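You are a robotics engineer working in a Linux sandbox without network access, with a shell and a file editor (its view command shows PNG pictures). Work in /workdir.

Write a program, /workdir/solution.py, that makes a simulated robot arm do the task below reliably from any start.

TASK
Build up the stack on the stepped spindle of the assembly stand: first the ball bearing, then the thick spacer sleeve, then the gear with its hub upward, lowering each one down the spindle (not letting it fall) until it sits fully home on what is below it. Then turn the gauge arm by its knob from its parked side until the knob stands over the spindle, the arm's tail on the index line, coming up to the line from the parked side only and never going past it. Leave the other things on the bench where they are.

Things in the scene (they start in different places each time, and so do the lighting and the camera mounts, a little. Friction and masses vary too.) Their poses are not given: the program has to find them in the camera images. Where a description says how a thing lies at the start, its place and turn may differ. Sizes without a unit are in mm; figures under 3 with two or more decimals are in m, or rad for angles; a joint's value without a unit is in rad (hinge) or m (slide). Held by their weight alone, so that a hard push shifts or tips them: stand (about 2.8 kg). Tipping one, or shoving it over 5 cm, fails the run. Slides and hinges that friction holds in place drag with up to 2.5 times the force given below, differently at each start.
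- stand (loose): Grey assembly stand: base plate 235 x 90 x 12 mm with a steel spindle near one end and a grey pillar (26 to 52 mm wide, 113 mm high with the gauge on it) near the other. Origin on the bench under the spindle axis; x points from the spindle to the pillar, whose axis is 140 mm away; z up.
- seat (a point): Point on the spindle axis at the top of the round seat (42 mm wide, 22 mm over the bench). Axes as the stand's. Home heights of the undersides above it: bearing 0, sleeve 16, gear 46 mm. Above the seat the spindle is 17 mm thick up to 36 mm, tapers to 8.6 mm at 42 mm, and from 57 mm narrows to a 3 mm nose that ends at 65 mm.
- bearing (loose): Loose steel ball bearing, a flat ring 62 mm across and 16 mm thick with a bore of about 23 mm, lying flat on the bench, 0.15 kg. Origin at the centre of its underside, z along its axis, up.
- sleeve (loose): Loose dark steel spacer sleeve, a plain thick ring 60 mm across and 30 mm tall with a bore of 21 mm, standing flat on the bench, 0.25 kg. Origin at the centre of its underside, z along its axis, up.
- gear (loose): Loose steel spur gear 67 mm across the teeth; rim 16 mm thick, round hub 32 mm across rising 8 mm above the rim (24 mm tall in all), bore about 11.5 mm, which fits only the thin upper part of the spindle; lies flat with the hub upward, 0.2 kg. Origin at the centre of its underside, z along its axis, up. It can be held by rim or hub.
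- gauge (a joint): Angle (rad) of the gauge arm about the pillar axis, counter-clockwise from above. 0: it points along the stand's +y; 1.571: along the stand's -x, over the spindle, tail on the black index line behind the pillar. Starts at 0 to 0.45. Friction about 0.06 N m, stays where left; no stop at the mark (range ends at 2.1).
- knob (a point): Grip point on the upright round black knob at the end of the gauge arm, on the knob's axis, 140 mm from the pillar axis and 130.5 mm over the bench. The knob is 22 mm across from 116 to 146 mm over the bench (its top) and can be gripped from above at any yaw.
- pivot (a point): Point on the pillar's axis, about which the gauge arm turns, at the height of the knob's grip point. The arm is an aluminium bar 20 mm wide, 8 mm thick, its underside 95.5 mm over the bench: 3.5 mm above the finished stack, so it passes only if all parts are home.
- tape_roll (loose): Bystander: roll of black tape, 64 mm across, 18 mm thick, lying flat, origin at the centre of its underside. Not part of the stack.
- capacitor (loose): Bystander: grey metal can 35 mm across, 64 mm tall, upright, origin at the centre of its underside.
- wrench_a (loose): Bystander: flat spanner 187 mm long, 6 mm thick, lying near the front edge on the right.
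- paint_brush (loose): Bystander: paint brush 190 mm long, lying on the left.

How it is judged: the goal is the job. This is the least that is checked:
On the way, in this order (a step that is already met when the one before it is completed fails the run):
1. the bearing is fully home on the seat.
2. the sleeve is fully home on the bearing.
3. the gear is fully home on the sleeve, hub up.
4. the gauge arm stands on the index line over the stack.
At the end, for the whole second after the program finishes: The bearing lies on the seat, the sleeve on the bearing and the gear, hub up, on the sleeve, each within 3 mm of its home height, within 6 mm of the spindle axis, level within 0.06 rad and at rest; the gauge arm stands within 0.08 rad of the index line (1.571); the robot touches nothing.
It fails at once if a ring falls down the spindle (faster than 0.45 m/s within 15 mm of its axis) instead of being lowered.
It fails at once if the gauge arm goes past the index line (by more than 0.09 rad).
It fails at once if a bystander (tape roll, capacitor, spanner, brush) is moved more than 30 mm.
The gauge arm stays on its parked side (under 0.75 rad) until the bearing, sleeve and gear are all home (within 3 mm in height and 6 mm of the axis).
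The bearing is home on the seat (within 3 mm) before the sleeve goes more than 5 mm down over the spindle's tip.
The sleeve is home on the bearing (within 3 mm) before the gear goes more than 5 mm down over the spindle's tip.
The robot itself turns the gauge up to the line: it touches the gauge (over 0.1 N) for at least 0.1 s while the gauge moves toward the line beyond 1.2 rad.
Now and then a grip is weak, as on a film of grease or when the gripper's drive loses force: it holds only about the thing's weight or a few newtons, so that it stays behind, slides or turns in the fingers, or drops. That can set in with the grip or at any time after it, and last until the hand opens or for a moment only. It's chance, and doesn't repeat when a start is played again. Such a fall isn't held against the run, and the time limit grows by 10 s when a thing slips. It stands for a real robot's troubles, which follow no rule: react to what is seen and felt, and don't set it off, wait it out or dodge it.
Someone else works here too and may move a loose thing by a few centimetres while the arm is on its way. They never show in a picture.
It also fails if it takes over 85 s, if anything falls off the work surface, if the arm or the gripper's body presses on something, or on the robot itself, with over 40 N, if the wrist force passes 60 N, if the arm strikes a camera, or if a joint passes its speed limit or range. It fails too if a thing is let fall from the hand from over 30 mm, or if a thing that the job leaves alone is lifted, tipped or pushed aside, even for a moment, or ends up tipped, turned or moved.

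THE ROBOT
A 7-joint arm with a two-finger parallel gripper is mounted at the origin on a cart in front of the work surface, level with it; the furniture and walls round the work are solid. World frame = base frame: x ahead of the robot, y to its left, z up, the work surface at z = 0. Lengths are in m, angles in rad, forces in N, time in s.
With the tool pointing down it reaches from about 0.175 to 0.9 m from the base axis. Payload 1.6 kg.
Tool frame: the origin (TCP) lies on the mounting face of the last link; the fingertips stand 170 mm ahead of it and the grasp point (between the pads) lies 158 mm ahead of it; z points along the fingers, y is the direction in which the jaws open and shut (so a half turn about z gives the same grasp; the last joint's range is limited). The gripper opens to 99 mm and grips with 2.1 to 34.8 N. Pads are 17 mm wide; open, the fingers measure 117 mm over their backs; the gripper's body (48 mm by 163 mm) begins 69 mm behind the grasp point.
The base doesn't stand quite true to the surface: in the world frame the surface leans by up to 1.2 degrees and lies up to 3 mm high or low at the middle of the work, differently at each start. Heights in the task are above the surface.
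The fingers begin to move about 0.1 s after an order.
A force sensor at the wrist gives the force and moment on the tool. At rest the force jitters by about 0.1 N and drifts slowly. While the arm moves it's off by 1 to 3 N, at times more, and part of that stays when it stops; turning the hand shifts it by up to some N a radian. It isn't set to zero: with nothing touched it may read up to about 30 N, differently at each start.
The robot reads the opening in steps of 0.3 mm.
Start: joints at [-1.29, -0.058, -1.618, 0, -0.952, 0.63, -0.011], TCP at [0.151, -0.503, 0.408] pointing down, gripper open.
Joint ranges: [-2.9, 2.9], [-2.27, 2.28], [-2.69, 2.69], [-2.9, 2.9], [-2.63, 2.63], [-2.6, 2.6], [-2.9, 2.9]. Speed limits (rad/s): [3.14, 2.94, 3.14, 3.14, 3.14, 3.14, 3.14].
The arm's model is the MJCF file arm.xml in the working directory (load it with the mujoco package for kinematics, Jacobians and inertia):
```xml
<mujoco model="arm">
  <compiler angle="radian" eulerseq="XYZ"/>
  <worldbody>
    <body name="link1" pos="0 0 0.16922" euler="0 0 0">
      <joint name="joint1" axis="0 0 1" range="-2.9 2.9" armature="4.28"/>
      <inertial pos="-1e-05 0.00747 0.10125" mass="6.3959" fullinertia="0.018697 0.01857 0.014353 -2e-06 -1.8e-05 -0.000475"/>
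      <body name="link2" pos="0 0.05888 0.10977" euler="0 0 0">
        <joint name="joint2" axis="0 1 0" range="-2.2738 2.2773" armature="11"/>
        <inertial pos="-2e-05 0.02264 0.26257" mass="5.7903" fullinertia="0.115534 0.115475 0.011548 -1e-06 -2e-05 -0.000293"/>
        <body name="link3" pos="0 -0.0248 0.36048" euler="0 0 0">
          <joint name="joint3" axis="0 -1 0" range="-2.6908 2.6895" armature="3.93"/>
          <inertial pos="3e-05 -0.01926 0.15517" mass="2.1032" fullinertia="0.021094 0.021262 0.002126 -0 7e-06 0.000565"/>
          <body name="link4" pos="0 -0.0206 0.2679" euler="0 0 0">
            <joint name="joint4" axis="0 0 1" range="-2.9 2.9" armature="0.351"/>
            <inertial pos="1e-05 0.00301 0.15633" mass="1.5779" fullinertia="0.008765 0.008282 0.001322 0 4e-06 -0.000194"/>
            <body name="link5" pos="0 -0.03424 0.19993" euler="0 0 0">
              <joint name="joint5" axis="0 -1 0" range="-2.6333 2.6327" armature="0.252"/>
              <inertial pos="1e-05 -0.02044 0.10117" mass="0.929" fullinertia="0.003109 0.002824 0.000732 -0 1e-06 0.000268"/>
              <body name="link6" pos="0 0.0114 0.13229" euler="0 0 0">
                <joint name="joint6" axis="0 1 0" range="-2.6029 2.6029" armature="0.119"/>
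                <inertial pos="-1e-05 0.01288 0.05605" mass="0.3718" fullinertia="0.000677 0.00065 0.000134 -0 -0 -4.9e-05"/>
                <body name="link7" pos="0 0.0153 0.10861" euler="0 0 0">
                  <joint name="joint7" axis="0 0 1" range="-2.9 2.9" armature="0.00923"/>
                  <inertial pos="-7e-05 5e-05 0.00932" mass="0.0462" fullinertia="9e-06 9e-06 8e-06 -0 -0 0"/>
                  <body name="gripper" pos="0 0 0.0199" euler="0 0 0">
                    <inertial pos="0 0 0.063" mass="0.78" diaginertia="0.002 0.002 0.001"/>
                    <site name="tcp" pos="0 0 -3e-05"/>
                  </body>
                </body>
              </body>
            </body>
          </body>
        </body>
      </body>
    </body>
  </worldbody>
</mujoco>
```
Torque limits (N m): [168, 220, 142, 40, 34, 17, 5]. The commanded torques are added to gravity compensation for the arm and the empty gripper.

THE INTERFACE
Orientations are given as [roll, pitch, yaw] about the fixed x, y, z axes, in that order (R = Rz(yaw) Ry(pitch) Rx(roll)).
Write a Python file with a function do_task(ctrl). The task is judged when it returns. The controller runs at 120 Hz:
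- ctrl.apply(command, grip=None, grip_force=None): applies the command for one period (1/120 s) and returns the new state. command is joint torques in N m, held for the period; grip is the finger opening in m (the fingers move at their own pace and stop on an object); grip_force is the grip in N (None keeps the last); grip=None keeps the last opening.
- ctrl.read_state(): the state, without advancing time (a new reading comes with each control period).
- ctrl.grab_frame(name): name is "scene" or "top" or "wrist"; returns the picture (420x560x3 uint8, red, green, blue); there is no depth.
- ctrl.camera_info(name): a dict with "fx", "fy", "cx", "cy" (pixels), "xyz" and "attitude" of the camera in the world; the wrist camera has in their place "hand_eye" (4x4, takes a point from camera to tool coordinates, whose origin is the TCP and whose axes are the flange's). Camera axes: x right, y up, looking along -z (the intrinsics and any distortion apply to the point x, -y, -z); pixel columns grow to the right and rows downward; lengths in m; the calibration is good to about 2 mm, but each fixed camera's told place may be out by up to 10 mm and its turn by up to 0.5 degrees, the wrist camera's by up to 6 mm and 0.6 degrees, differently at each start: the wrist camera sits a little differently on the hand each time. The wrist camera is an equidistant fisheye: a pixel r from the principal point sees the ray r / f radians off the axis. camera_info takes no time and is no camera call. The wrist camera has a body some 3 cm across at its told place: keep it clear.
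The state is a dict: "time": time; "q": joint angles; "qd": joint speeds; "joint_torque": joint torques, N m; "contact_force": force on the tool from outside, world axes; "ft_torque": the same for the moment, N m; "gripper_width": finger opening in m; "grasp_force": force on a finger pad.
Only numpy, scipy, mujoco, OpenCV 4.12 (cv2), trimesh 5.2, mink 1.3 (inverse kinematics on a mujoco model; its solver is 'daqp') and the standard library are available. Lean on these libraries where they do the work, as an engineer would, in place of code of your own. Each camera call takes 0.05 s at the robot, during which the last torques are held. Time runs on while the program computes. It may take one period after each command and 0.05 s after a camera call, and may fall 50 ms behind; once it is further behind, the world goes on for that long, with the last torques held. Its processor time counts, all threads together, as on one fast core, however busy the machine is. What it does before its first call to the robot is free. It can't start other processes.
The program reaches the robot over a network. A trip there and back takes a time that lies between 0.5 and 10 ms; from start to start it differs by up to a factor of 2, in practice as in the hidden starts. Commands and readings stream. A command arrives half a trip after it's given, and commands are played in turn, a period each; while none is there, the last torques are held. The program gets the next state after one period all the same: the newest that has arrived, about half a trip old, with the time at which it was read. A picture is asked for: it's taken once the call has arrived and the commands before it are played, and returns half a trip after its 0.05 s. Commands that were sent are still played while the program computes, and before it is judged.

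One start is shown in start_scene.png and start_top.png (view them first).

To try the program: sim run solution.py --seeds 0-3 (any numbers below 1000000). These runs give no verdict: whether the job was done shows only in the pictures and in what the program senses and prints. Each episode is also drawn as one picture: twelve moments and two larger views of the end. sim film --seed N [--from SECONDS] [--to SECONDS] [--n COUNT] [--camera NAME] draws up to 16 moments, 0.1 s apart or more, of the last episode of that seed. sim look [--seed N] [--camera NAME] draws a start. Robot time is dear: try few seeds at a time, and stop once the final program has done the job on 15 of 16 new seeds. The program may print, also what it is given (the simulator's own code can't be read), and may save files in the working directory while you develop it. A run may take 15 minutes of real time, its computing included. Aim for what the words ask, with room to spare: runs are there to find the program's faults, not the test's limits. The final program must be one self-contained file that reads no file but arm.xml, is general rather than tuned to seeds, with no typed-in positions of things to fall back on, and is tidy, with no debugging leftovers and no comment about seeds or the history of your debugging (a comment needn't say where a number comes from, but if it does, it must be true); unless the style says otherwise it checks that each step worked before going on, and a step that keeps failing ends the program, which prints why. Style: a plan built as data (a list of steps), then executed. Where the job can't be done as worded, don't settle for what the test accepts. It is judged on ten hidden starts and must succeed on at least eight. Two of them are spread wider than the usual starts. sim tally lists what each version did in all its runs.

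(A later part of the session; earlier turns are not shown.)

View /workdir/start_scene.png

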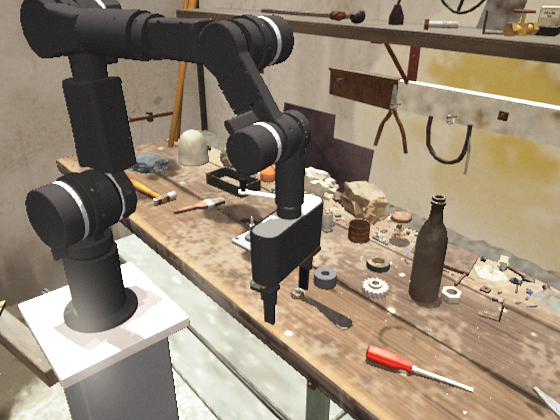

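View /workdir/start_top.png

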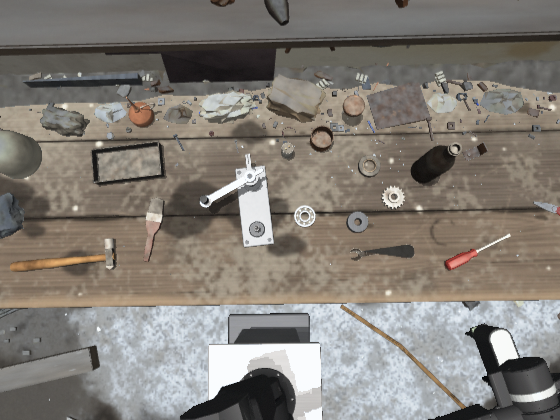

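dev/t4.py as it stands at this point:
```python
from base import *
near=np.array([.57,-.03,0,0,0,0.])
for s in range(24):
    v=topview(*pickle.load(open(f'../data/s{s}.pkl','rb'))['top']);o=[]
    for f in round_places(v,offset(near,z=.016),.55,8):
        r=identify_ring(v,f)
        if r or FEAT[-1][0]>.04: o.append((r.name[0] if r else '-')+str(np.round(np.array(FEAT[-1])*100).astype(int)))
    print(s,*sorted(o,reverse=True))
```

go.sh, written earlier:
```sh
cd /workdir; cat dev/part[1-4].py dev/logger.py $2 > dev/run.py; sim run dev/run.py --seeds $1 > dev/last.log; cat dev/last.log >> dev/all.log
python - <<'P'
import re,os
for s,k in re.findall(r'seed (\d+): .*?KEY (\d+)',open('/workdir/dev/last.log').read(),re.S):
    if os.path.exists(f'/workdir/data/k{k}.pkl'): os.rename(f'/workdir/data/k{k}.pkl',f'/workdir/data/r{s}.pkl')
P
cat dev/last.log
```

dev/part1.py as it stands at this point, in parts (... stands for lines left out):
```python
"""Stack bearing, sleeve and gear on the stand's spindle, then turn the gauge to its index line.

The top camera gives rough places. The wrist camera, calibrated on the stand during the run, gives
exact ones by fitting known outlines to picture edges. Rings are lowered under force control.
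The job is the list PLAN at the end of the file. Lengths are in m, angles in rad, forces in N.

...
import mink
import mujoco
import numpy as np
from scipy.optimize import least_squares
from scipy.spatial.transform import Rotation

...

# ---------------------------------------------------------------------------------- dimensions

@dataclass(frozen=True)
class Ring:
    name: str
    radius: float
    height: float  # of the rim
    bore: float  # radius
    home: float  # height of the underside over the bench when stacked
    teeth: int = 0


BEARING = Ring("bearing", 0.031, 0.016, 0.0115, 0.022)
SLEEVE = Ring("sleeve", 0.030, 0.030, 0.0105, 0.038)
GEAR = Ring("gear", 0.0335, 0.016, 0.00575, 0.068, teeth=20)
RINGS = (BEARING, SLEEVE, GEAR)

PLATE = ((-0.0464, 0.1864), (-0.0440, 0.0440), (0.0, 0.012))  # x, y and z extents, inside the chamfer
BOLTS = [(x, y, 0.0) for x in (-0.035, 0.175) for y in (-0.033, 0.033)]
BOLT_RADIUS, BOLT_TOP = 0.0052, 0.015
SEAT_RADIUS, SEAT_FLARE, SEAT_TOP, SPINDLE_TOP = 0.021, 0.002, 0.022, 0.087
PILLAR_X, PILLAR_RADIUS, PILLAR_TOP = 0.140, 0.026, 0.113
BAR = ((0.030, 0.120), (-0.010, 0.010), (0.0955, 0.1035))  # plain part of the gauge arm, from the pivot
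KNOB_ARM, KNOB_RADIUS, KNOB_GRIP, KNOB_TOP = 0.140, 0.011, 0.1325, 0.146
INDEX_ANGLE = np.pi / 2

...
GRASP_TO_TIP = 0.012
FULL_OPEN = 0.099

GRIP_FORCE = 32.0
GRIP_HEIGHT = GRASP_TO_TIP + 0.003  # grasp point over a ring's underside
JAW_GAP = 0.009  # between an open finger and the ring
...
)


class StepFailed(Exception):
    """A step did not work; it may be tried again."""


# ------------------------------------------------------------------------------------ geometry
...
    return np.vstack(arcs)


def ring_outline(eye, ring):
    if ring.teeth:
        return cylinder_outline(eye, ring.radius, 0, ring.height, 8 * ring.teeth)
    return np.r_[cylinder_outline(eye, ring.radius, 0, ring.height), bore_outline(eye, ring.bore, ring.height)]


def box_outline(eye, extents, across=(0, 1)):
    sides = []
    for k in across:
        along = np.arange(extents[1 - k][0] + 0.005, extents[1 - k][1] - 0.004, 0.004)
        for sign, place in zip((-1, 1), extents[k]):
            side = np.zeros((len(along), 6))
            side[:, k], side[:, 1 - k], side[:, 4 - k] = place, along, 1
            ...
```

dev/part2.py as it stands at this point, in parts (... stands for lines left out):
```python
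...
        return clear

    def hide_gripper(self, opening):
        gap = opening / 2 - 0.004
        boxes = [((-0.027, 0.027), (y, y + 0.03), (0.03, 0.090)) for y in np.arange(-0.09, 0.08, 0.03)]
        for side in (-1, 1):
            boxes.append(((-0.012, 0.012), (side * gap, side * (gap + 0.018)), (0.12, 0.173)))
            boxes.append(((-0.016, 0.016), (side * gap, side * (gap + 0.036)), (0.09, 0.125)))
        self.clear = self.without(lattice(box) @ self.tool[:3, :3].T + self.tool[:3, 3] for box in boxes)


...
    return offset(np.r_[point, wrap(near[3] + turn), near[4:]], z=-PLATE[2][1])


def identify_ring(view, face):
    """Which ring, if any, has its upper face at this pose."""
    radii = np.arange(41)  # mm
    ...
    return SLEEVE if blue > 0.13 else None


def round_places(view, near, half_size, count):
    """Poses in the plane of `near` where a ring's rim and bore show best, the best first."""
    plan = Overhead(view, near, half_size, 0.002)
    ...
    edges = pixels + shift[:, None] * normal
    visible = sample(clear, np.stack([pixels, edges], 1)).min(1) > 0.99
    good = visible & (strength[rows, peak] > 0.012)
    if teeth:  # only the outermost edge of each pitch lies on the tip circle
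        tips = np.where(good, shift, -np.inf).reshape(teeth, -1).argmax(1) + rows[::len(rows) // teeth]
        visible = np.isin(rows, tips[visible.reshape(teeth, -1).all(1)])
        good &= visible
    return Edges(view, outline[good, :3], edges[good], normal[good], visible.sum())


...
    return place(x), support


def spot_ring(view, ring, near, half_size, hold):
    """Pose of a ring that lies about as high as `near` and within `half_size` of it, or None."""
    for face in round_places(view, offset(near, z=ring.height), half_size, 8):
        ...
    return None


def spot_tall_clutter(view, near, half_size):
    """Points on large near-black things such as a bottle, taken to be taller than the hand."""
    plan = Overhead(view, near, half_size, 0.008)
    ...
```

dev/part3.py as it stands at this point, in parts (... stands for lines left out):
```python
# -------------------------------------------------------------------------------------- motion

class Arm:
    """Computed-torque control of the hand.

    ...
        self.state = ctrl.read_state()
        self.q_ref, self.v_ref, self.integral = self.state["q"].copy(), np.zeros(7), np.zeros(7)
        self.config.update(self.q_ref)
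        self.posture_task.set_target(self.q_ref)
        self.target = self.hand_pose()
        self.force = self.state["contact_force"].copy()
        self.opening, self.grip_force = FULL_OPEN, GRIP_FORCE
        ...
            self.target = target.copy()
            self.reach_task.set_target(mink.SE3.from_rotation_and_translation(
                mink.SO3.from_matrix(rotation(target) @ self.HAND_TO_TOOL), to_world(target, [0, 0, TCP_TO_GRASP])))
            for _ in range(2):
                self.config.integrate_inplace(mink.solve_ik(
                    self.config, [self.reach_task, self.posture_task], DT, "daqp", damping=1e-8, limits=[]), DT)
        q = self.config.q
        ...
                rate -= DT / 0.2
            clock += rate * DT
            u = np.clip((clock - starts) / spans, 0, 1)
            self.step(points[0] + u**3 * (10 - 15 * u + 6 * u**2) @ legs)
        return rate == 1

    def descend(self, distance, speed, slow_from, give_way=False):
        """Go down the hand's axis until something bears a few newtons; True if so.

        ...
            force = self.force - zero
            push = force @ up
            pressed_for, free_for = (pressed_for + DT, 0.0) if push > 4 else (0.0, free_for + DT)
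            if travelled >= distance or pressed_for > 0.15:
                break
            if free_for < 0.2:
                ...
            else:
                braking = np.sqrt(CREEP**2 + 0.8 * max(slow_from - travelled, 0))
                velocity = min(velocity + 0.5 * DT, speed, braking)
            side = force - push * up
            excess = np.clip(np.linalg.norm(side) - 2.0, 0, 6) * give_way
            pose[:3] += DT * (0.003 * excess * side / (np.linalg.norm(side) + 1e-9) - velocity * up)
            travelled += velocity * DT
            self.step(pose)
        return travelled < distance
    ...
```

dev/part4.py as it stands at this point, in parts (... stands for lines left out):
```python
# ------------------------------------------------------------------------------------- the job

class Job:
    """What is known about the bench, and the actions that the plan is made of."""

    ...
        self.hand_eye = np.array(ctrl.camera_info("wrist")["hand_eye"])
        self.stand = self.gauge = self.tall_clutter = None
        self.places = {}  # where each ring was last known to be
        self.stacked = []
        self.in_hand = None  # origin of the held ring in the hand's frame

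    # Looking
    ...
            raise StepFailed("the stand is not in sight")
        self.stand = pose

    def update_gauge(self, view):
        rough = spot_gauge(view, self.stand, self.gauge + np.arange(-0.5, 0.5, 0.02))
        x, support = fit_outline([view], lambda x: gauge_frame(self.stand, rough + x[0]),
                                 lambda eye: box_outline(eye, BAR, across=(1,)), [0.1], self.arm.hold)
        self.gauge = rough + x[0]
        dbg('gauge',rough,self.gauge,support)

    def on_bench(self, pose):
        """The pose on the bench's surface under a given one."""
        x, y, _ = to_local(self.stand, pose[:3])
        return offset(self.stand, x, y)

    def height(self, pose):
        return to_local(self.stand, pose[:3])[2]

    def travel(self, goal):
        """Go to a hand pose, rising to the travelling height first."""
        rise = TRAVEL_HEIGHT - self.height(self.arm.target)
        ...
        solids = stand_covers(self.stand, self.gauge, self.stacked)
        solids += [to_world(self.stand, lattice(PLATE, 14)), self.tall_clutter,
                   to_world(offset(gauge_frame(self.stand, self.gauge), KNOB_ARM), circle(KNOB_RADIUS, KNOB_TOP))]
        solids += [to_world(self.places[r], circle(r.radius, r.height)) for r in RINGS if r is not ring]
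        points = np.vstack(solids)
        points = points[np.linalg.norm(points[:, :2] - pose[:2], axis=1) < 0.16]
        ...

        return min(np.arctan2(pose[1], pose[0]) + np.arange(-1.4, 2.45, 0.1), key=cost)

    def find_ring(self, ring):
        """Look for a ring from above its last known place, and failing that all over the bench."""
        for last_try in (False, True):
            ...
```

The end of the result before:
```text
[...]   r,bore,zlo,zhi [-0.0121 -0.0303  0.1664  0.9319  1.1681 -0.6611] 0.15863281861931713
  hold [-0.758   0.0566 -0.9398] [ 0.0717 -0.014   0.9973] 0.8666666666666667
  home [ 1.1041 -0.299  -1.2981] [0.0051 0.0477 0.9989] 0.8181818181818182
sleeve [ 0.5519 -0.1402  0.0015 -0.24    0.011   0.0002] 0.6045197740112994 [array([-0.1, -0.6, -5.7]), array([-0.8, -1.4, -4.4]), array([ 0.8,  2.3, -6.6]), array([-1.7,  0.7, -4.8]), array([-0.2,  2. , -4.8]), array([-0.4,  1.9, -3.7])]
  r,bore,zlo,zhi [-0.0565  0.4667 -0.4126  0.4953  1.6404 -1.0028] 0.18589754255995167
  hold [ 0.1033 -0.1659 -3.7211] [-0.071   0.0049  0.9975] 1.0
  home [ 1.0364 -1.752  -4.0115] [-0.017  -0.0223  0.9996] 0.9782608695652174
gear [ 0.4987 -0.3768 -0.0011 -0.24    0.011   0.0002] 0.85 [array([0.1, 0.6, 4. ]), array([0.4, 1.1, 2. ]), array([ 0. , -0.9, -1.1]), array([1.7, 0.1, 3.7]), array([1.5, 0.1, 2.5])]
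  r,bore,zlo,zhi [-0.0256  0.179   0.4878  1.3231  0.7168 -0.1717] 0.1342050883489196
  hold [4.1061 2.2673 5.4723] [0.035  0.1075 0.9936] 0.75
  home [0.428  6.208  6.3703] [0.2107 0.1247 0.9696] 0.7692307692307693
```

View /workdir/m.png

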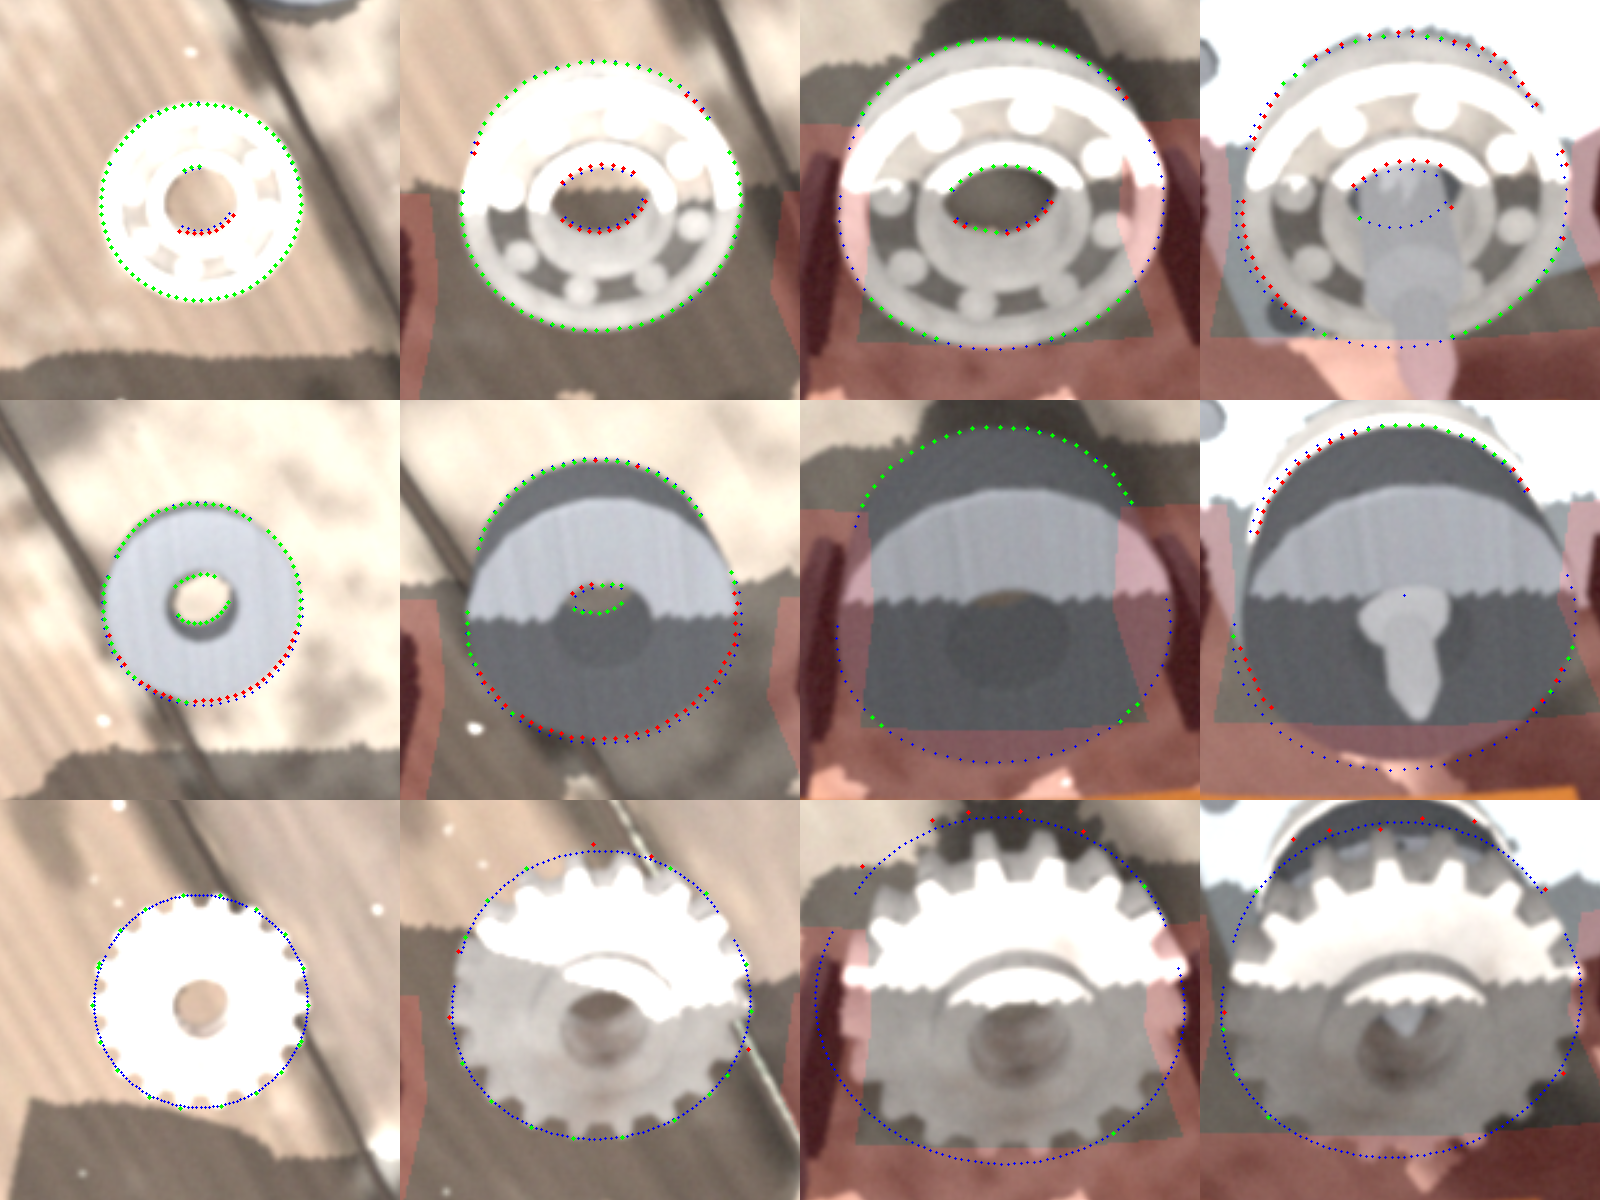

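```bash
cd /workdir/dev; python - <<'E'
def sub(t,a,b):
    assert t.count(a)==1,(a,t.count(a));return t.replace(a,b)
def span(t,a,b,new):
    i=t.index(a);j=t.index(b,i);return t[:i]+new+t[j:]
a=open('part1.py').read()
a=sub(a,"calibrated on the stand during the run, gives\nexact","calibrated on the bench's grain, gives\nexact")
a=sub(a,"from scipy.optimize","from scipy.ndimage import median_filter\nfrom scipy.optimize")
a=span(a,"@dataclass(frozen=True)\nclass Ring","PILLAR_X,",'''@dataclass(frozen=True)
class Ring:
    name: str
    radius: float  # as it shows in pictures
    bore: float  # radius, likewise
    height: float  # of the rim
    home: float  # height of the underside over the bench when stacked
    teeth: int = 0


BEARING = Ring("bearing", 0.0311, 0.0124, 0.016, 0.022)
SLEEVE = Ring("sleeve", 0.0296, 0.0110, 0.030, 0.038)
GEAR = Ring("gear", 0.0338, 0.0090, 0.016, 0.068, teeth=20)
RINGS = (BEARING, SLEEVE, GEAR)
BALLS = 8  # in the bearing
CHAMFER = 0.001

PLATE = ((-0.0459, 0.1866), (-0.0442, 0.0442), (0.0015, 0.012))  # x, y and z extents, inside the chamfers
BOLTS = [(x, y, 0.0) for x in (-0.034, 0.174) for y in (-0.033, 0.033)]
BOLT_RADIUS, BOLT_TOP = 0.0052, 0.0145
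SEAT_RADIUS, SEAT_FLARE, SEAT_TOP, SPINDLE_TOP = 0.0208, 0.0025, 0.022, 0.087
''')
a=span(a,"def ring_outline","def box_outline",'''def ring_outline(eye, ring):
    bottom, top = CHAMFER, ring.height - CHAMFER
    if ring.teeth:
        return cylinder_outline(eye, ring.radius, bottom, top, 8 * ring.teeth)
    rim = cylinder_outline(eye, ring.radius, top, top)
    wall_seen = (rim[:, :2] @ eye[:2] / ring.radius - ring.radius) * ring.height / eye[2]
    return np.r_[cylinder_outline(eye, ring.radius, bottom, top), rim[wall_seen > 0.005],
                 bore_outline(eye, ring.bore, ring.height)]


''')
a=span(a,"GRIP_FORCE =","\n\nclass StepFailed",'''GRIP_FORCE, KNOB_FORCE = 32.0, 12.0
GRIP_HEIGHT = GRASP_TO_TIP + 0.003  # grasp point over a ring's underside
JAW_GAP = 0.009  # between an open finger and the ring
KNOB_OPENING = 0.06
PROBE_OPENING = 0.042  # puts the fingertips on a ring's upper face, clear of the gear's hub
CREEP = 0.014  # m/s, where contact is expected
TRAVEL_HEIGHT = 0.175  # of the grasp point with an empty hand
CARRY_HEIGHT = 0.07  # of a ring's underside over the bench
CLEAR_HEIGHT = SPINDLE_TOP + 0.010  # of a ring's underside on its way over the spindle
STAGING = (0.0, -0.105)  # beside the stand, where the camera sees both the held ring and the plate
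WORK_YAW = 1.3  # of the hand, from the stand's x
CALIBRATION_POSES = (  # of the hand, from the stand
    (0.02, -0.17, 0.20, -0.6, 0.25, 0.0),
    (0.03, -0.02, 0.20, -1.2, 0.0, -0.25),
    (-0.01, -0.05, 0.19, 0.0, -0.15, -0.25),
    (0.05, -0.17, 0.17, 0.9, 0.0, 0.25),
    (0.05, -0.06, 0.19, 1.5, 0.0, 0.0),
)
''')
open('part1.py','w').write(a)

b=open('part2.py').read()
b=span(b,"        gap = opening","        self.clear = self.without(lat",'''        gap = opening / 2 - 0.001
        boxes = [((-0.024, 0.024), (y, y + 0.03), (0.03, 0.082)) for y in np.arange(-0.09, 0.08, 0.03)]
        for side in (-1, 1):
            boxes.append(((-0.010, 0.010), (side * gap, side * (gap + 0.015)), (0.12, 0.172)))
            boxes.append(((-0.014, 0.014), (side * gap, side * (gap + 0.030)), (0.09, 0.125)))
            boxes.append(((-0.014, 0.014), (side * gap, side * (gap + 0.050)), (0.08, 0.100)))
''')
b=span(b,"def identify_ring","def round_places",'''def ripple(around, periods):
    """Amplitude of a pattern that repeats around a circle, ignoring steps such as a shadow's edge."""
    pattern = around - median_filter(around, len(around) // periods | 1, mode="wrap")
    return np.abs(np.fft.rfft(pattern)[periods]) * 2 / len(around)


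def identify_ring(view, face):
    """Which ring, if any, has its upper face at this pose."""
    pixels = view.project(to_world(face, 1e-3 * np.arange(71)[:, None, None] * circle(1.0, count=120)))
    tint, shade = sample(view.tint, pixels), sample(view.shade, pixels)  # a row for each mm of radius
    blue = np.median(tint[18:28]) - np.percentile(tint[70], 30)
    bright = np.median(shade[18:28]) - np.median(shade[70])
    balls = ripple(shade[19:24].mean(0), BALLS)
    teeth = sum(ripple(image[30:34].mean(0), GEAR.teeth) for image in (shade, tint))
    one_colour = abs(np.median(tint[13:18]) - np.median(tint[23:28])) < 0.035
    FEAT.append((blue,bright,balls,teeth,one_colour))
    if balls > 0.06 and blue > 0:
        return BEARING
    if view.tool is None:  # too far off to see the teeth
        is_gear = one_colour and blue > 0.05 and bright > blue + 0.13
    else:
        is_gear = teeth > 0.05
    if is_gear:
        return GEAR
    return SLEEVE if one_colour and blue > 0.12 else None


''')
b=span(b,"    if teeth:  # only","    return Edges",'''    if teeth:  # keep the one point in each pitch where the edges are clear and farthest out: the tips
        merit = good * np.minimum(strength[rows, peak], 0.04) * (1 + 0.5 * shift / reach)
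        merit = merit.reshape(teeth, -1).sum(0) / visible.reshape(teeth, -1).sum(0).clip(1)
        visible &= rows % len(merit) == np.argmax(merit + 0.5 * (np.roll(merit, 1) + np.roll(merit, -1)))
        good &= visible
''')
b=span(b,"def spot_ring","def spot_tall",'''def spot_ring(view, ring, near, heights, hold):
    """Pose of a ring in a wrist view, lying at about one of the heights over the bench pose `near`; or None."""
    found = []
    for height in heights:
        for face in round_places(view, offset(near, z=height + ring.height), 0.16, 5):
            pose, support = fit_ring([view], ring, offset(face, z=-ring.height), (0.01, 0.01, 0.08), hold)
            if support > 0.45 and identify_ring(view, offset(pose, z=ring.height)) is ring:
                found.append((support, pose))
                break
    return max(found, key=lambda fit: fit[0])[1] if found else None


''')
open('part2.py','w').write(b)

c=open('part3.py').read()
c=sub(c,"        self.posture_task.set_target(self.q_ref)\n","        self.posture = self.q_ref.copy()\n")
c=sub(c,"            for _ in range(2):\n",'''            far = np.clip((np.hypot(*target[:2]) - 0.55) / 0.35, 0, 1)  # joint 6 unfolds to spare the elbow
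            self.posture_task.set_target(self.posture + 0.8 * far**2 * (3 - 2 * far) * np.eye(7)[5])
            for _ in range(2):
''')
c=sub(c,"u**3 * (10 - 15 * u + 6 * u**2) @ legs","minimum_jerk(u) @ legs")
c=sub(c,"class Arm:",'''def minimum_jerk(u):
    return u**3 * (10 - 15 * u + 6 * u**2)


def yielding(force, threshold):
    """How far the hand gives way to a force in one period."""
    size = np.linalg.norm(force) + 1e-9
    return 0.003 * DT * np.clip(size - threshold, 0, 6) * force / size


class Arm:''')
c=span(c,"            side = force - push","            travelled +=",'''            pose[:3] += give_way * yielding(force - push * up, 2.0) - velocity * DT * up
''')
c=sub(c,"give_way=False):","give_way=False, abort=None):")
c=sub(c,"or pressed_for > 0.15:","or pressed_for > 0.15 or (abort and abort()):")
open('part3.py','w').write(c)

d=open('part4.py').read()
d=sub(d,"        self.stacked = []\n","        self.free_spots = {}  # where each ring first lay, should it need setting down\n        self.stacked = []\n")
d=span(d,"    def update_gauge","    def on_bench",'''    def update_gauge(self, view):
        rough = spot_gauge(view, self.stand, self.gauge + np.arange(-0.8, 0.5, 0.02))
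        x, support = fit_outline([view], lambda x: gauge_frame(self.stand, rough + x[0]),
                                 lambda eye: box_outline(eye, BAR, across=(1,)), [0.1], self.arm.hold)
        self.gauge = rough + x[0]
        dbg('gauge',rough,self.gauge,support)
        if support < 0.3:
            raise StepFailed("the gauge arm is not in sight")

''')
d=span(d,"    def travel","    # Picking",'''    def upright_at(self, height):
        """The present hand pose, square to the bench and at a height over it."""
        pose = offset(self.on_bench(self.arm.target), z=height)
        pose[3] = self.arm.target[3]
        return pose

    def travel(self, goal):
        """Go to a hand pose, rising to the travelling height first and keeping joint 7 in its range."""
        bearing = np.arctan2(goal[1], goal[0])
        goal = np.r_[goal[:3], np.clip(goal[3], bearing - 2.7, bearing + 2.7), goal[4:]]
        if self.height(self.arm.target) < TRAVEL_HEIGHT - 0.005:
            self.arm.move(self.upright_at(TRAVEL_HEIGHT), goal)
        else:
            self.arm.move(goal)

    def survey(self):
        view, middle = self.top_view()
        self.stand = spot_stand(view, middle, 0.45, np.arange(-1.2, 1.2, 0.06), self.arm.hold)
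        self.gauge = spot_gauge(view, self.stand, np.arange(-0.1, 0.7, 0.02))
        self.tall_clutter = spot_tall_clutter(view, middle, 0.65)
        for face in round_places(view, offset(middle, z=0.02), 0.55, 8):
            if ring := identify_ring(view, face):
                self.places.setdefault(ring, self.on_bench(face))
        dbg(self.stand[[0,1,3]],{r.name:p[:2] for r,p in self.places.items()})
        if not self.places:
            raise StepFailed("no ring is in sight")

    def calibrate_camera(self):
        views = []
        for x, y, z, yaw, *lean in CALIBRATION_POSES:
            self.travel(offset(self.stand, x, y, z, yaw) + [0, 0, 0, 0, *lean])
            view = self.look()
            view.clear = view.without([to_world(self.stand, lattice(PLATE)), *stand_covers(self.stand, self.gauge, ())])
            views.append(view)
        middle = offset(self.stand, 0.08, -0.1)
        hand_eye, bench, agreeing = calibrate(views, self.hand_eye, middle, self.arm.hold)
        dbg('calib',bench,(np.linalg.inv(self.hand_eye)@hand_eye)[:3,3]*1e3,agreeing)
        if agreeing < 40:
            raise StepFailed("the views of the bench do not agree")
        self.hand_eye, self.stand = hand_eye, offset(bench, -0.08, 0.1)

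    def measure_stand(self):
        self.travel(offset(self.stand, *CALIBRATION_POSES[-1][:4]))
        self.update_stand(self.look())

''')
d=sub(d,"to_world(self.places[r], circle(r.radius, r.height)) for r in RINGS if","to_world(place, circle(r.radius, r.height)) for r, place in self.places.items() if")
d=d[:d.index("    def find_ring")]+'''    def places_to_search(self, ring):
        """Where the ring last was; then the round things that the top camera sees, the likeliest first."""
        if ring in self.places:
            yield self.places[ring]
        self.travel(self.parking)
        self.arm.wait(0.1)
        view, middle = self.top_view()
        faces = list(round_places(view, offset(middle, z=0.02), 0.55, 6))
        for face in sorted(faces, key=lambda face: identify_ring(view, face) is not ring):
            room = np.linalg.norm(self.tall_clutter[:, :2] - face[:2], axis=1).min(initial=1.0)
            if room > 0.08 and 0.25 < np.hypot(*face[:2]) < 0.85:
                yield face

    def find_ring(self, ring):
        """Returns the ring's pose and the views of it. One that has been handled may lie on or against something."""
        handled = ring in self.free_spots
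        heights = (0.0, 0.02, ring.home) if handled else (0.0,)
        for place in self.places_to_search(ring):
            near = self.on_bench(place)
            self.travel(offset(offset(near, z=TRAVEL_HEIGHT, yaw=WORK_YAW), x=-0.01))
            views = [self.look()]
            pose = spot_ring(views[0], ring, near, heights, self.arm.hold)
            if pose is not None:
                break
        else:
            raise StepFailed(f"the {ring.name} is not in sight")
        if handled:
            self.travel(offset(self.on_bench(pose), z=TRAVEL_HEIGHT, yaw=WORK_YAW - 1.6))
            views.append(self.look())
            guesses = [np.r_[pose[:4], lean] for lean in (pose[4:], *circle(0.3, count=4)[:, :2])]
            pose, support = max((fit_ring(views, ring, guess, (0.01, 0.015, 0.2), self.arm.hold, (12, 6, 4, 2.5))
                                 for guess in guesses), key=lambda fit: fit[1])
            dbg('refound',to_local(self.stand,pose[:3]),pose[4:]-self.stand[4:],support)
        if not handled or self.height(pose) < 0.003:
            pose, _ = fit_ring(views, ring, self.on_bench(pose), (0.01, 0, 0), self.arm.hold)
        self.places[ring] = pose
        return pose, views

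    def holds(self, ring):
        return self.arm.opening == 0 and abs(self.arm.width - 2 * ring.radius) < 0.005

    def grip_is_weak(self):
        return self.arm.state["grasp_force"] < 0.4 * self.arm.grip_force

    def pick(self, ring):
        arm = self.arm
        arm.opening = 2 * (ring.radius + JAW_GAP)
        pose, views = self.find_ring(ring)
        if np.hypot(*to_local(self.stand, pose[:3])[:2]) < 0.007:
            if self.feels_home(ring):
                return GOAL_MET
            arm.set_jaws(2 * (ring.radius + JAW_GAP))
        grasp = pose.copy()
        grasp[4:] *= min(1, 0.5 / (np.linalg.norm(pose[4:]) + 1e-9))
        grasp[3] = self.grasp_yaw(ring, grasp, views[0])
        above = ring.height + 0.012
        arm.move(offset(grasp, z=TRAVEL_HEIGHT - self.height(pose)), offset(grasp, z=GRIP_HEIGHT + above))
        pose, support = fit_ring([self.look()], ring, pose, (0.005, 0, 0), arm.hold)
        dbg('pick',ring.name,grasp[:4],(pose-grasp)[:2]*1e3,support)
        if support < 0.5:
            raise StepFailed(f"the {ring.name} has moved")
        grasp[:3] = pose[:3]
        arm.move(offset(grasp, z=GRIP_HEIGHT + above))
        if arm.descend(above, 0.06, above - 0.002):
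            dbg('touched')
            if to_local(grasp, arm.hand_pose()[:3])[2] > GRIP_HEIGHT + 0.006:
                raise StepFailed("the fingers met something")
            arm.move(offset(arm.target, z=0.003))
        arm.set_jaws(0.0)
        self.free_spots.setdefault(ring, grasp)
        if not self.holds(ring) or self.grip_is_weak():
            dbg('grip',arm.width,arm.state['grasp_force'])
            arm.set_jaws(2 * (ring.radius + JAW_GAP))
            raise StepFailed(f"no firm grip on the {ring.name}")
        self.in_hand = to_local(arm.hand_pose(), pose[:3]) * [1, 0, 1]

    # Stacking

    def hand_over(self, x, y, z):
        """The hand pose that puts the held ring's origin at a point of the stand's frame."""
        return offset(offset(self.stand, x, y, z, WORK_YAW), *-self.in_hand)

    def see_held(self, ring, view):
        """Pose of the ring between the fingers, and whether the picture bears it out."""
        gripped = offset(self.arm.hand_pose(), *self.in_hand)

        def fit(slide):
            def place(x):
                return offset(gripped, x[0], 0, slide + x[1]) + np.r_[0, 0, 0, 0, x[2] * rotation(gripped)[:2, 1]]

            x, support = fit_outline([view], place, lambda eye: ring_outline(eye, ring), [0.001, 0.004, 0.05],
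                                     self.arm.hold, (6, 4, 2.5), teeth=ring.teeth)
            return place(x), support - 10 * abs(slide)

        pose, support = max(map(fit, (0.0, -0.008, 0.005)), key=lambda fit: fit[1])
        dbg('hold',to_local(gripped,pose[:3])*1e3,(axis(pose)@rotation(gripped))[0],support,self.arm.state['grasp_force'])
        return pose, support > 0.35

    def carry(self, ring):
        arm = self.arm

        def move(*waypoints):
            if not arm.move(*waypoints, speed=0.35, acceleration=1.2, abort=lambda: not self.holds(ring)):
                raise StepFailed(f"the {ring.name} slipped out")

        def look_past_ring():
            view = self.look()
            gripped = offset(arm.hand_pose(), *self.in_hand)
            if not self.holds(ring):
                raise StepFailed(f"the {ring.name} slipped out")
            pose, seen = self.see_held(ring, view)
            view.clear = view.without([to_world(pose, cylinder(ring.radius + 0.002, 0, ring.height))])
            self.update_stand(view)
            change = pose - gripped
            return seen and np.linalg.norm(change[:3]) < 0.003 and np.linalg.norm(change[4:]) < 0.1

        in_the_open = to_local(self.stand, arm.target[:3])[1] < -0.09
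        lift = GRIP_HEIGHT + (CARRY_HEIGHT if in_the_open else PILLAR_TOP + 0.01)
        move(self.upright_at(lift), self.hand_over(*STAGING, CLEAR_HEIGHT))
        if not look_past_ring() or self.grip_is_weak():
            raise StepFailed(f"the {ring.name} is slipping in the fingers")
        move(self.hand_over(0, 0, CLEAR_HEIGHT))
        look_past_ring()
        move(self.hand_over(0, 0, CLEAR_HEIGHT))

    def lower(self, ring):
        arm = self.arm
        drop = CLEAR_HEIGHT - ring.home
        touched = arm.descend(drop + 0.004, 0.04, drop - 0.004, give_way=True, abort=lambda: not self.holds(ring))
        if not self.holds(ring):
            raise StepFailed(f"the {ring.name} slipped out")
        gap = self.height(offset(arm.hand_pose(), *self.in_hand)) - ring.home
        dbg('lower',touched,(to_local(self.stand, to_world(arm.hand_pose(), self.in_hand))-[0,0,ring.home])*1e3)
        if not touched or abs(gap) > 0.002:  # it may still be home, if it slid in the fingers
            pose, seen = self.see_held(ring, self.look())
            if not seen or abs(self.height(pose) - ring.home) > 0.003:
                raise StepFailed(f"the {ring.name} stopped {1e3 * gap:.0f} mm from home")
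        arm.move(offset(arm.target, z=0.0005))
        arm.set_jaws(2 * (ring.radius + JAW_GAP))

    def feels_home(self, ring):
        """Touch the ring's upper face with the fingertips; at the right height it counts as stacked."""
        arm = self.arm
        face = ring.home + ring.height + GRASP_TO_TIP
        start = offset(self.stand, z=face + 0.012, yaw=WORK_YAW)
        if self.height(arm.target) > face + 0.012:
            self.travel(offset(self.stand, z=TRAVEL_HEIGHT, yaw=WORK_YAW))
        arm.move(start)
        arm.set_jaws(PROBE_OPENING)
        touched = arm.width < PROBE_OPENING + 0.002 and arm.descend(0.016, 0.04, 0.009)
        gap = self.height(arm.hand_pose()) - face
        dbg('felt',touched,gap*1e3)
        arm.move(start)
        if touched and abs(gap) < 0.0025:
            self.places[ring] = offset(self.stand, z=ring.home)
            self.stacked.append(ring)
        return ring in self.stacked

    def confirm_home(self, ring):
        if not self.feels_home(ring):
            raise StepFailed(f"the {ring.name} is not home")

    def free_hand(self, ring):
        """After a failed try: set a held ring down where it first lay, and open the hand."""
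        arm = self.arm

        def lost():
            return not self.holds(ring)

        if not lost():
            spot = self.free_spots[ring]
            route = [self.hand_over(*STAGING, CLEAR_HEIGHT), offset(spot, z=GRIP_HEIGHT + CARRY_HEIGHT),
                     offset(spot, z=GRIP_HEIGHT + 0.025)]
            if np.linalg.norm(arm.target[:2] - self.stand[:2]) < 0.06:
                route[0] = offset(route[0], z=0.01)
                arm.move(self.upright_at(self.height(route[0])), speed=0.1, abort=lost)
            if arm.move(*route, speed=0.35, acceleration=1.2, abort=lost):
                arm.descend(0.028, 0.04, 0.02, abort=lost)
        if arm.opening == 0:
            self.places[ring] = self.on_bench(arm.target)
        arm.set_jaws(2 * (ring.radius + JAW_GAP))

    # The gauge

    def hand_at_knob(self, height=KNOB_GRIP):
        """The jaws close along the knob's path, so a pad pushes it rather than dragging it by friction."""
        return offset(gauge_frame(self.stand, self.gauge), KNOB_ARM, 0, height, -np.pi)

    def read_gauge(self):
        self.travel(self.hand_at_knob(0.21))
        view = self.look()
        self.update_stand(view)
        self.update_gauge(view)

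    def grip_knob(self):
        arm = self.arm
        arm.opening, arm.grip_force = KNOB_OPENING, KNOB_FORCE
        above = 0.034
        arm.move(self.hand_at_knob(KNOB_GRIP + above))
        view = self.look()
        self.update_stand(view)
        self.update_gauge(view)
        arm.move(self.hand_at_knob(KNOB_GRIP + above))
        if arm.descend(above, 0.06, above):
            raise StepFailed("the fingers met something")
        arm.set_jaws(0.0)
        if abs(arm.width - 2 * KNOB_RADIUS) > 0.004:
            raise StepFailed("the fingers missed the knob")

    def turn_knob(self):
        """Follow the knob's arc to just short of the line, giving way across it."""
        arm = self.arm
        start, sweep = self.gauge, max(INDEX_ANGLE - 0.01 - self.gauge, 0)
        zero, given = arm.force.copy(), np.zeros(3)
        for u in np.linspace(0, 1, round((0.6 + 1.6 * sweep) / DT)):
            self.gauge = start + sweep * minimum_jerk(u)
            pose = self.hand_at_knob()
            across = (arm.force - zero) @ rotation(pose) * [1, 0, 1]
            given = np.clip(given + 0.5 * yielding(across, 3.0), -0.004, 0.004)
            arm.step(offset(pose, *given))
        dbg('turned',given*1e3,arm.width,arm.state['grasp_force'])

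    def release_knob(self):
        self.arm.set_jaws(KNOB_OPENING)

    def confirm_gauge(self):
        if abs(self.gauge - INDEX_ANGLE) > 0.04:
            raise StepFailed(f"the gauge stands {self.gauge - INDEX_ANGLE:+.2f} rad from the line")

    def withdraw(self):
        self.arm.move(offset(self.arm.target, z=0.05))
        self.arm.wait(0.4)


# ------------------------------------------------------------------------------------ the plan

@dataclass(frozen=True)
class Step:
    """Actions done in order. If one fails, `recovery` is done and the step starts over."""
    name: str
    actions: tuple
    recovery: tuple = ()
    arguments: tuple = ()
    tries: int = 3


STACKING = (Job.pick, Job.carry, Job.lower, Job.confirm_home)
GAUGING = (Job.read_gauge, Job.grip_knob, Job.turn_knob, Job.release_knob, Job.read_gauge, Job.confirm_gauge)
PLAN = [
    Step("find the things", (Job.survey,)),
    Step("calibrate the wrist camera", (Job.calibrate_camera,)),
    Step("measure the stand", (Job.measure_stand,)),
    Step("stack the bearing", STACKING, (Job.free_hand,), (BEARING,), tries=5),
    Step("stack the sleeve", STACKING, (Job.free_hand,), (SLEEVE,), tries=5),
    Step("stack the gear", STACKING, (Job.free_hand,), (GEAR,), tries=5),
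    Step("turn the gauge", GAUGING, (Job.release_knob,)),
    Step("withdraw", (Job.withdraw,)),
]


def run_step(job, step):
    for attempt in range(1, step.tries + 1):
        try:
            for action in step.actions:
                if action(job, *step.arguments) is GOAL_MET:
                    break
            return True
        except StepFailed as reason:
            print(f"{job.arm.state['time']:5.1f} s  {step.name}: try {attempt} failed, {reason}")
            for action in step.recovery:
                action(job, *step.arguments)
    return False


def do_task(ctrl):
    job = Job(ctrl)
    for step in PLAN:
        if not run_step(job, step):
            print(f"Stopped: could not {step.name}, for the reasons above.")
            return
        print(f"{job.arm.state['time']:5.1f} s  {step.name}: done")
'''
d=sub(d,"class Job:","GOAL_MET = object()  # returned by an action that finds the rest of its step needless\n\n\nclass Job:")
open('part4.py','w').write(d)
E
python t4.py; bash go.sh 0-3
```

```text
0 s[ 20   0   0   1 100] g[ 17  56   0   2 100] b[ 16  46  15   1 100] -[ 6 19  1  0  0]
1 s[ 30  22   0   0 100] g[ 10  53   1   2 100] b[ 10  78  15   1 100] -[ 6 23  2  0  0]
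2 s[ 33   4   0   1 100] g[ 12  55   0   4 100] b[ 10  31  14   0 100] -[ 7 15  1  1  0]
3 s[ 28  15   0   0 100] g[ 14  55   1   4 100] b[ 10  41  13   1 100] -[ 6 12  1  1  0]
4 s[ 29  11   0   1 100] g[ 13  55   0   2 100] b[ 13  50  11   1 100] -[ 7 16  1  0  0]
5 s[ 29  11   0   0 100] g[ 12  39   0   3 100] b[ 21  49  10   1 100] -[ 6 13  1  1  0]
6 s[ 25   7   0   1 100] g[  9  45   1   3 100] b[ 17  49  15   1 100] -[ 7 20  1  0  0]
7 s[ 26  20   0   0 100] g[ 19  60   1   2 100] b[ 14  51  13   0 100] -[ 6 18  1  1  0]
8 s[ 24  27   0   1 100] g[ 20  48   0   2 100] b[ 21  48  12   1 100] -[ 5 11  0  1  0]
9 s[ 24  -3   0   0 100] g[ 19  60   2   4 100] b[ 19  46  13   0 100] -[ 7 19  0  0  0]
10 s[ 27  23   0   0 100] g[ 14  51   0   1 100] b[  9  39  13   0 100] -[ 6 15  1  0  0]
11 s[ 21   1   0   0 100] g[ 17  57   1   1 100] b[ 17  45  19   0 100] -[ 7 21  1  0  0]
12 s[ 23  20   0   0 100] g[ 19  60   0   2 100] b[ 17  42  14   1 100] -[ 6 19  1  0  0]
13 s[ 22  18   0   0 100] g[ 17  58   0   2 100] b[ 16  48  13   1 100] -[5 8 0 0 0]
14 s[ 21   8   0   0 100] g[ 13  63   1   2 100] b[ 17  50  14   1 100] -[6 6 1 0 0]
15 s[ 21   9   0   1 100] g[ 19  52   0   4 100] b[ 17  42  10   0 100] -[ 6 20  0  0  0]
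16 s[ 22   6   0   0 100] g[ 16  39   0   3 100] b[ 18  38  12   1 100] -[ 7 20  1  0  0]
17 s[ 28   1   0   0 100] g[ 14  53   0   1 100] b[ 11  46  15   0 100] -[ 6 18  1  0  0]
18 s[ 24  14   0   1 100] g[ 11  41   0   1 100] b[ 17  53  14   0 100] -[ 6 17  1  1  0]
19 s[ 24  11   0   1 100] g[ 10  41   0   3 100] b[ 17  53  14   0 100] -[ 7 13  1  1  0]
20 s[ 22  16   0   0 100] g[ 15  48   1   1 100] b[  9  35  17   0 100] -[ 4 20  1  0  0]
21 s[ 27   4   0   0 100] g[ 12  44   0   1 100] b[ 17  51  14   1 100] -[ 6 16  2  1  0] -[  5 -18   2   0 100]
22 s[ 23   0   0   0 100] g[ 14  60   1   5 100] b[ 19  46  12   0 100] -[6 7 1 1 0]
23 s[ 24  12   0   0 100] g[  9  35   0   3 100] b[ 17  34  25   0 100] -[5 9 1 0 0]
seed 0: ran (77.8 s, 0.06 s of it while the program computed)
  peaks (forces smoothed over 0.04 s; joint_speed as a share of its limit): {'wrist_N': 6.79, 'joint_speed': 0.86}
  printed:
    KEY 651032
       0.2 [ 0.446  0.055 -0.24 ] {'bearing': array([ 0.486, -0.203]), 'sleeve': array([ 0.558, -0.141]), 'gear': array([ 0.502, -0.377])}
      0.2 s  find the things: done
       6.6 calib [ 0.499 -0.061  0.002 -0.24   0.012 -0.   ] [-3.506  2.491 -0.803] 352
      6.6 s  calibrate the wrist camera: done
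       6.9 stand [-6.274 -0.509  1.331] 0.971
      6.9 s  measure the stand: done
       8.7 pick bearing [ 0.481 -0.206  0.001  1.096] [0.204 0.398] 0.979
       11.3 hold [0.371 0.    0.585] -0.001 1.0 31.999
       11.4 stand [-0.061 -0.154 -3.132] 0.991
       12.3 hold [ 0.189 -0.     0.417] 0.0 0.964 32.0
       12.3 stand [ 0.12  -0.164  6.637] 0.986
       14.8 lower True [ 0.103 -0.06  -0.236]
       16.8 felt True -0.285
     17.0 s  stack the bearing: done
       19.1 pick sleeve [ 0.552 -0.14   0.001  1.052] [-0.132  0.056] 1.0
       21.9 hold [ 0.148  0.    -0.075] -0.007 0.987 32.0
       21.9 stand [-0.132  0.067 -6.048] 0.974
       22.8 hold [-0.055 -0.    -0.284] -0.004 0.937 32.0
       22.8 stand [ 0.103 -0.074  6.049] 0.972
       24.9 lower True [ 0.023  0.026 -0.13 ]
       27.0 felt True -0.297
     27.2 s  stack the sleeve: done
     38.5 s  stack the gear: try 1 failed, the gear is not in sight
       40.5 pick gear [ 0.498 -0.377 -0.001  1.153] [-0.09   0.016] 0.55
     42.0 s  stack the gear: try 2 failed, the gear slipped out
     54.4 s  stack the gear: try 3 failed, the gear is not in sight
       57.5 refound [ 0.156 -0.407 -0.002] [-0.071  0.165] 0.725
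       59.4 pick gear [ 0.498 -0.376 -0.001  1.153] [-0.401 -0.264] 0.65
       63.0 hold [-0.149 -0.     0.43 ] 0.035 0.571 31.997
       63.1 stand [-0.105  0.215 -7.023] 0.984
       64.0 hold [-0.486 -0.    -5.096] 0.006 0.653 32.0
       64.0 stand [ 0.171 -0.273  7.585] 0.971
       65.4 lower True [ 0.125 -0.074 -0.474]
       67.4 felt True -0.305
     67.6 s  stack the gear: done
       70.3 stand [-0.17   0.605 -7.081] 0.991
       70.3 gauge 0.36 0.364 1.0
       70.8 stand [-0.058  0.212 -1.314] 0.981
       70.8 gauge 0.384 0.364 1.0
       74.6 turned [ 0.079  0.    -0.057] 0.022 12.0
       75.8 stand [-0.214 -0.509  2.899] 1.0
       75.8 gauge 1.561 1.556 0.952
     75.8 s  turn the gauge: done
     76.5 s  withdraw: done
seed 1: stopped at 85.00 s: out of time (85.0 s, 0.11 s of it while the program computed)
  peaks (forces smoothed over 0.04 s; joint_speed as a share of its limit): {'wrist_N': 6.25, 'joint_speed': 0.87}
  printed:
    KEY 825887
       0.3 [0.468 0.134 0.24 ] {'bearing': array([ 0.472, -0.036]), 'sleeve': array([ 0.538, -0.258]), 'gear': array([ 0.578, -0.1  ])}
      0.3 s  find the things: done
       7.1 calib [ 0.57   0.056 -0.001  0.24  -0.001  0.017] [ 3.344  1.463 -0.184] 434
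      7.1 s  calibrate the wrist camera: done
       7.5 stand [  6.891  -9.835 -13.395] 0.92
      7.5 s  measure the stand: done
       9.1 pick bearing [ 0.479 -0.049  0.001  1.498] [-0.063  0.512] 0.978
       11.4 hold [-0.004 -0.     0.19 ] 0.022 0.901 31.99
       11.5 stand [ 0.138 -0.362 -1.689] 0.885
       12.4 hold [-0.348  0.    -0.347] 0.019 0.843 31.99
       12.4 stand [-0.044  0.191  0.878] 0.973
       14.9 lower True [ 0.071 -0.017 -0.041]
       16.9 felt True -0.154
     17.1 s  stack the bearing: done
       19.6 pick sleeve [ 0.545 -0.27   0.     1.54 ] [ 0.007 -0.062] 0.837
       23.1 hold [-0.134 -0.    -0.064] 0.009 0.762 32.0
       23.1 stand [ 0.078 -0.379  0.657] 0.858
       24.1 hold [-0.41  -0.    -0.354] 0.007 0.759 32.0
       24.1 stand [-0.181  0.466 -1.772] 0.937
       26.2 lower True [ 0.188  0.049 -0.16 ]
       28.3 felt True -0.125
     28.5 s  stack the sleeve: done
     40.3 s  stack the gear: try 1 failed, the gear is not in sight
     51.9 s  stack the gear: try 2 failed, the gear is not in sight
       64.6 pick gear [ 0.584 -0.111 -0.001  1.512] [-0.192 -2.029] 0.4
     64.6 s  stack the gear: try 3 failed, the gear has moved
     76.3 s  stack the gear: try 4 failed, the gear is not in sight
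seed 2: ran (48.38 s, 0.05 s of it while the program computed)
  peaks (forces smoothed over 0.04 s; joint_speed as a share of its limit): {'wrist_N': 6.85, 'joint_speed': 0.81}; upsets: ['bearing was moved 19 mm at 7.2 s']
  printed:
    KEY 441957
       0.2 [ 0.466  0.016 -0.18 ] {'sleeve': array([ 0.452, -0.252]), 'bearing': array([ 0.648, -0.202]), 'gear': array([ 0.608, -0.318])}
      0.2 s  find the things: done
       6.5 calib [ 0.527 -0.097 -0.002 -0.18   0.013 -0.004] [-1.289  3.459  1.829] 540
      6.5 s  calibrate the wrist camera: done
       6.8 stand [ -5.198  -0.828 -19.3  ] 0.971
      6.8 s  measure the stand: done
       8.6 pick bearing [ 0.657 -0.214 -0.003  1.086] [-0.021  0.289] 0.927
       11.7 hold [-0.031  0.    -0.074] 0.008 0.964 32.001
       11.7 stand [-0.03  -0.306 -3.499] 0.991
       12.7 hold [-0.154 -0.    -0.197] 0.007 0.976 32.0
       12.7 stand [0.032 0.034 2.516] 0.877
       15.2 lower True [ 0.246  0.084 -1.094]
       17.2 felt True 0.073
     17.4 s  stack the bearing: done
       19.6 pick sleeve [ 0.444 -0.254 -0.004  1.081] [-0.21   0.067] 1.0
       22.4 hold [-0.278  0.    -0.44 ] -0.0 0.988 32.0
       22.4 stand [-0.013 -0.068 -2.364] 0.994
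       23.3 hold [-0.49  -0.    -0.584] 0.003 0.975 32.0
       23.4 stand [0.032 0.106 1.833] 0.807
       25.4 lower True [ 0.327 -0.146  0.001]
       27.5 felt True 0.072
     27.6 s  stack the sleeve: done
       30.1 pick gear [ 0.6   -0.322 -0.005  1.107] [0.522 1.123] 0.5
       33.4 hold [-0.45  -0.    -0.297] 0.033 0.786 31.988
       33.4 stand [-0.061 -0.074 -2.081] 0.992
       34.4 hold [ 0.048 -0.     0.416] 0.025 0.664 31.987
       34.4 stand [0.097 0.076 2.235] 0.829
       35.7 lower True [ 0.199 -0.051  0.014]
       37.7 felt True 0.064
     37.9 s  stack the gear: done
       40.7 stand [-0.158  0.456 -5.762] 1.0
       40.7 gauge 0.3 0.271 0.976
       41.2 stand [0.056 0.008 0.802] 1.0
       41.2 gauge 0.351 0.27 0.881
       45.1 turned [ 0.137  0.    -0.234] 0.022 12.0
       46.3 stand [-0.359 -0.18   0.867] 1.0
       46.3 gauge 1.561 1.557 0.333
     46.3 s  turn the gauge: done
     47.1 s  withdraw: done
seed 3: ran (57.5 s, 0.17 s of it while the program computed)
  peaks (forces smoothed over 0.04 s; joint_speed as a share of its limit): {'wrist_N': 7.44, 'joint_speed': 0.77}; upsets: ['bearing was moved 25 mm at 1.4 s']
  printed:
    KEY 358034
       0.2 [0.498 0.003 0.06 ] {'sleeve': array([ 0.486, -0.279]), 'bearing': array([ 0.614, -0.247]), 'gear': array([ 0.488, -0.131])}
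      0.2 s  find the things: done
       6.7 calib [ 0.584 -0.092 -0.002  0.06   0.005 -0.021] [-1.45  -0.71  -2.679] 228
      6.7 s  calibrate the wrist camera: done
       7.1 stand [  0.574   8.325 -17.389] 1.0
      7.1 s  measure the stand: done
       8.9 pick bearing [ 0.603 -0.217 -0.002  1.354] [-0.115  0.329] 0.957
       11.6 hold [ 0.13  -0.    -6.142] -0.019 0.771 32.0
       11.6 stand [-0.042 -0.042  0.985] 1.0
     11.6 s  stack the bearing: try 1 failed, the bearing is slipping in the fingers
       16.6 refound [ 0.094 -0.233 -0.   ] [-0.01   0.015] 0.906
       18.5 pick bearing [ 0.603 -0.217 -0.002  1.354] [0.051 0.33 ] 0.957
       21.2 hold [-0.111  0.    -0.148] -0.009 0.821 31.999
       21.2 stand [ 0.001  0.003 -0.031] 1.0
       22.1 hold [-0.373 -0.    -0.458] -0.005 0.906 31.999
       22.2 stand [-0.091  0.106 -2.524] 0.875
       24.6 lower True [0.052 0.    0.211]
       26.6 felt True -0.208
     26.8 s  stack the bearing: done
       29.1 pick sleeve [ 0.486 -0.271 -0.005  1.392] [0.05  0.029] 0.932
       32.0 hold [-0.693  0.    -1.031] -0.001 0.918 31.998
       32.0 stand [ 0.12  -0.232  3.232] 1.0
       33.0 hold [-0.744 -0.    -1.163] -0.003 0.892 31.999
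       33.0 stand [-0.268  0.254 -3.788] 0.832
       35.0 lower True [0.157 0.003 0.015]
       37.1 felt True -0.21
     37.3 s  stack the sleeve: done
       39.2 pick gear [ 0.49  -0.123 -0.004  1.353] [0.213 1.122] 0.55
       41.5 hold [-0.182  0.    -0.277] 0.01 0.714 32.0
       41.5 stand [ 0.177 -0.184  3.548] 1.0
       42.5 hold [-1.878 -0.    -3.487] 0.061 0.688 31.999
       42.5 stand [-0.102  0.142 -3.115] 0.826
       44.0 lower False [-0.228 -0.104 -3.941]
       44.2 hold [-0.965 -0.     6.592] -0.018 0.512 31.999
       46.2 felt True -0.225
     46.4 s  stack the gear: done
       49.5 stand [0.093 0.344 0.553] 0.982
       49.5 gauge 0.04 0.039 0.881
       50.0 stand [ 0.011  0.004 -1.206] 0.95
       50.0 gauge 0.039 0.04 0.881
       54.3 turned [-0.124  0.    -0.111] 0.022 12.001
       55.5 stand [-0.959 -0.052 -1.548] 1.0
       55.5 gauge 1.561 1.559 0.357
     55.5 s  turn the gauge: done
     56.2 s  withdraw: done
seed 0 drawn, picture: /workdir/pics/film_55_0.png
seed 1 drawn, picture: /workdir/pics/film_55_1.png
seed 2 drawn, picture: /workdir/pics/film_55_2.png
seed 3 drawn, picture: /workdir/pics/film_55_3.png
4 run
```

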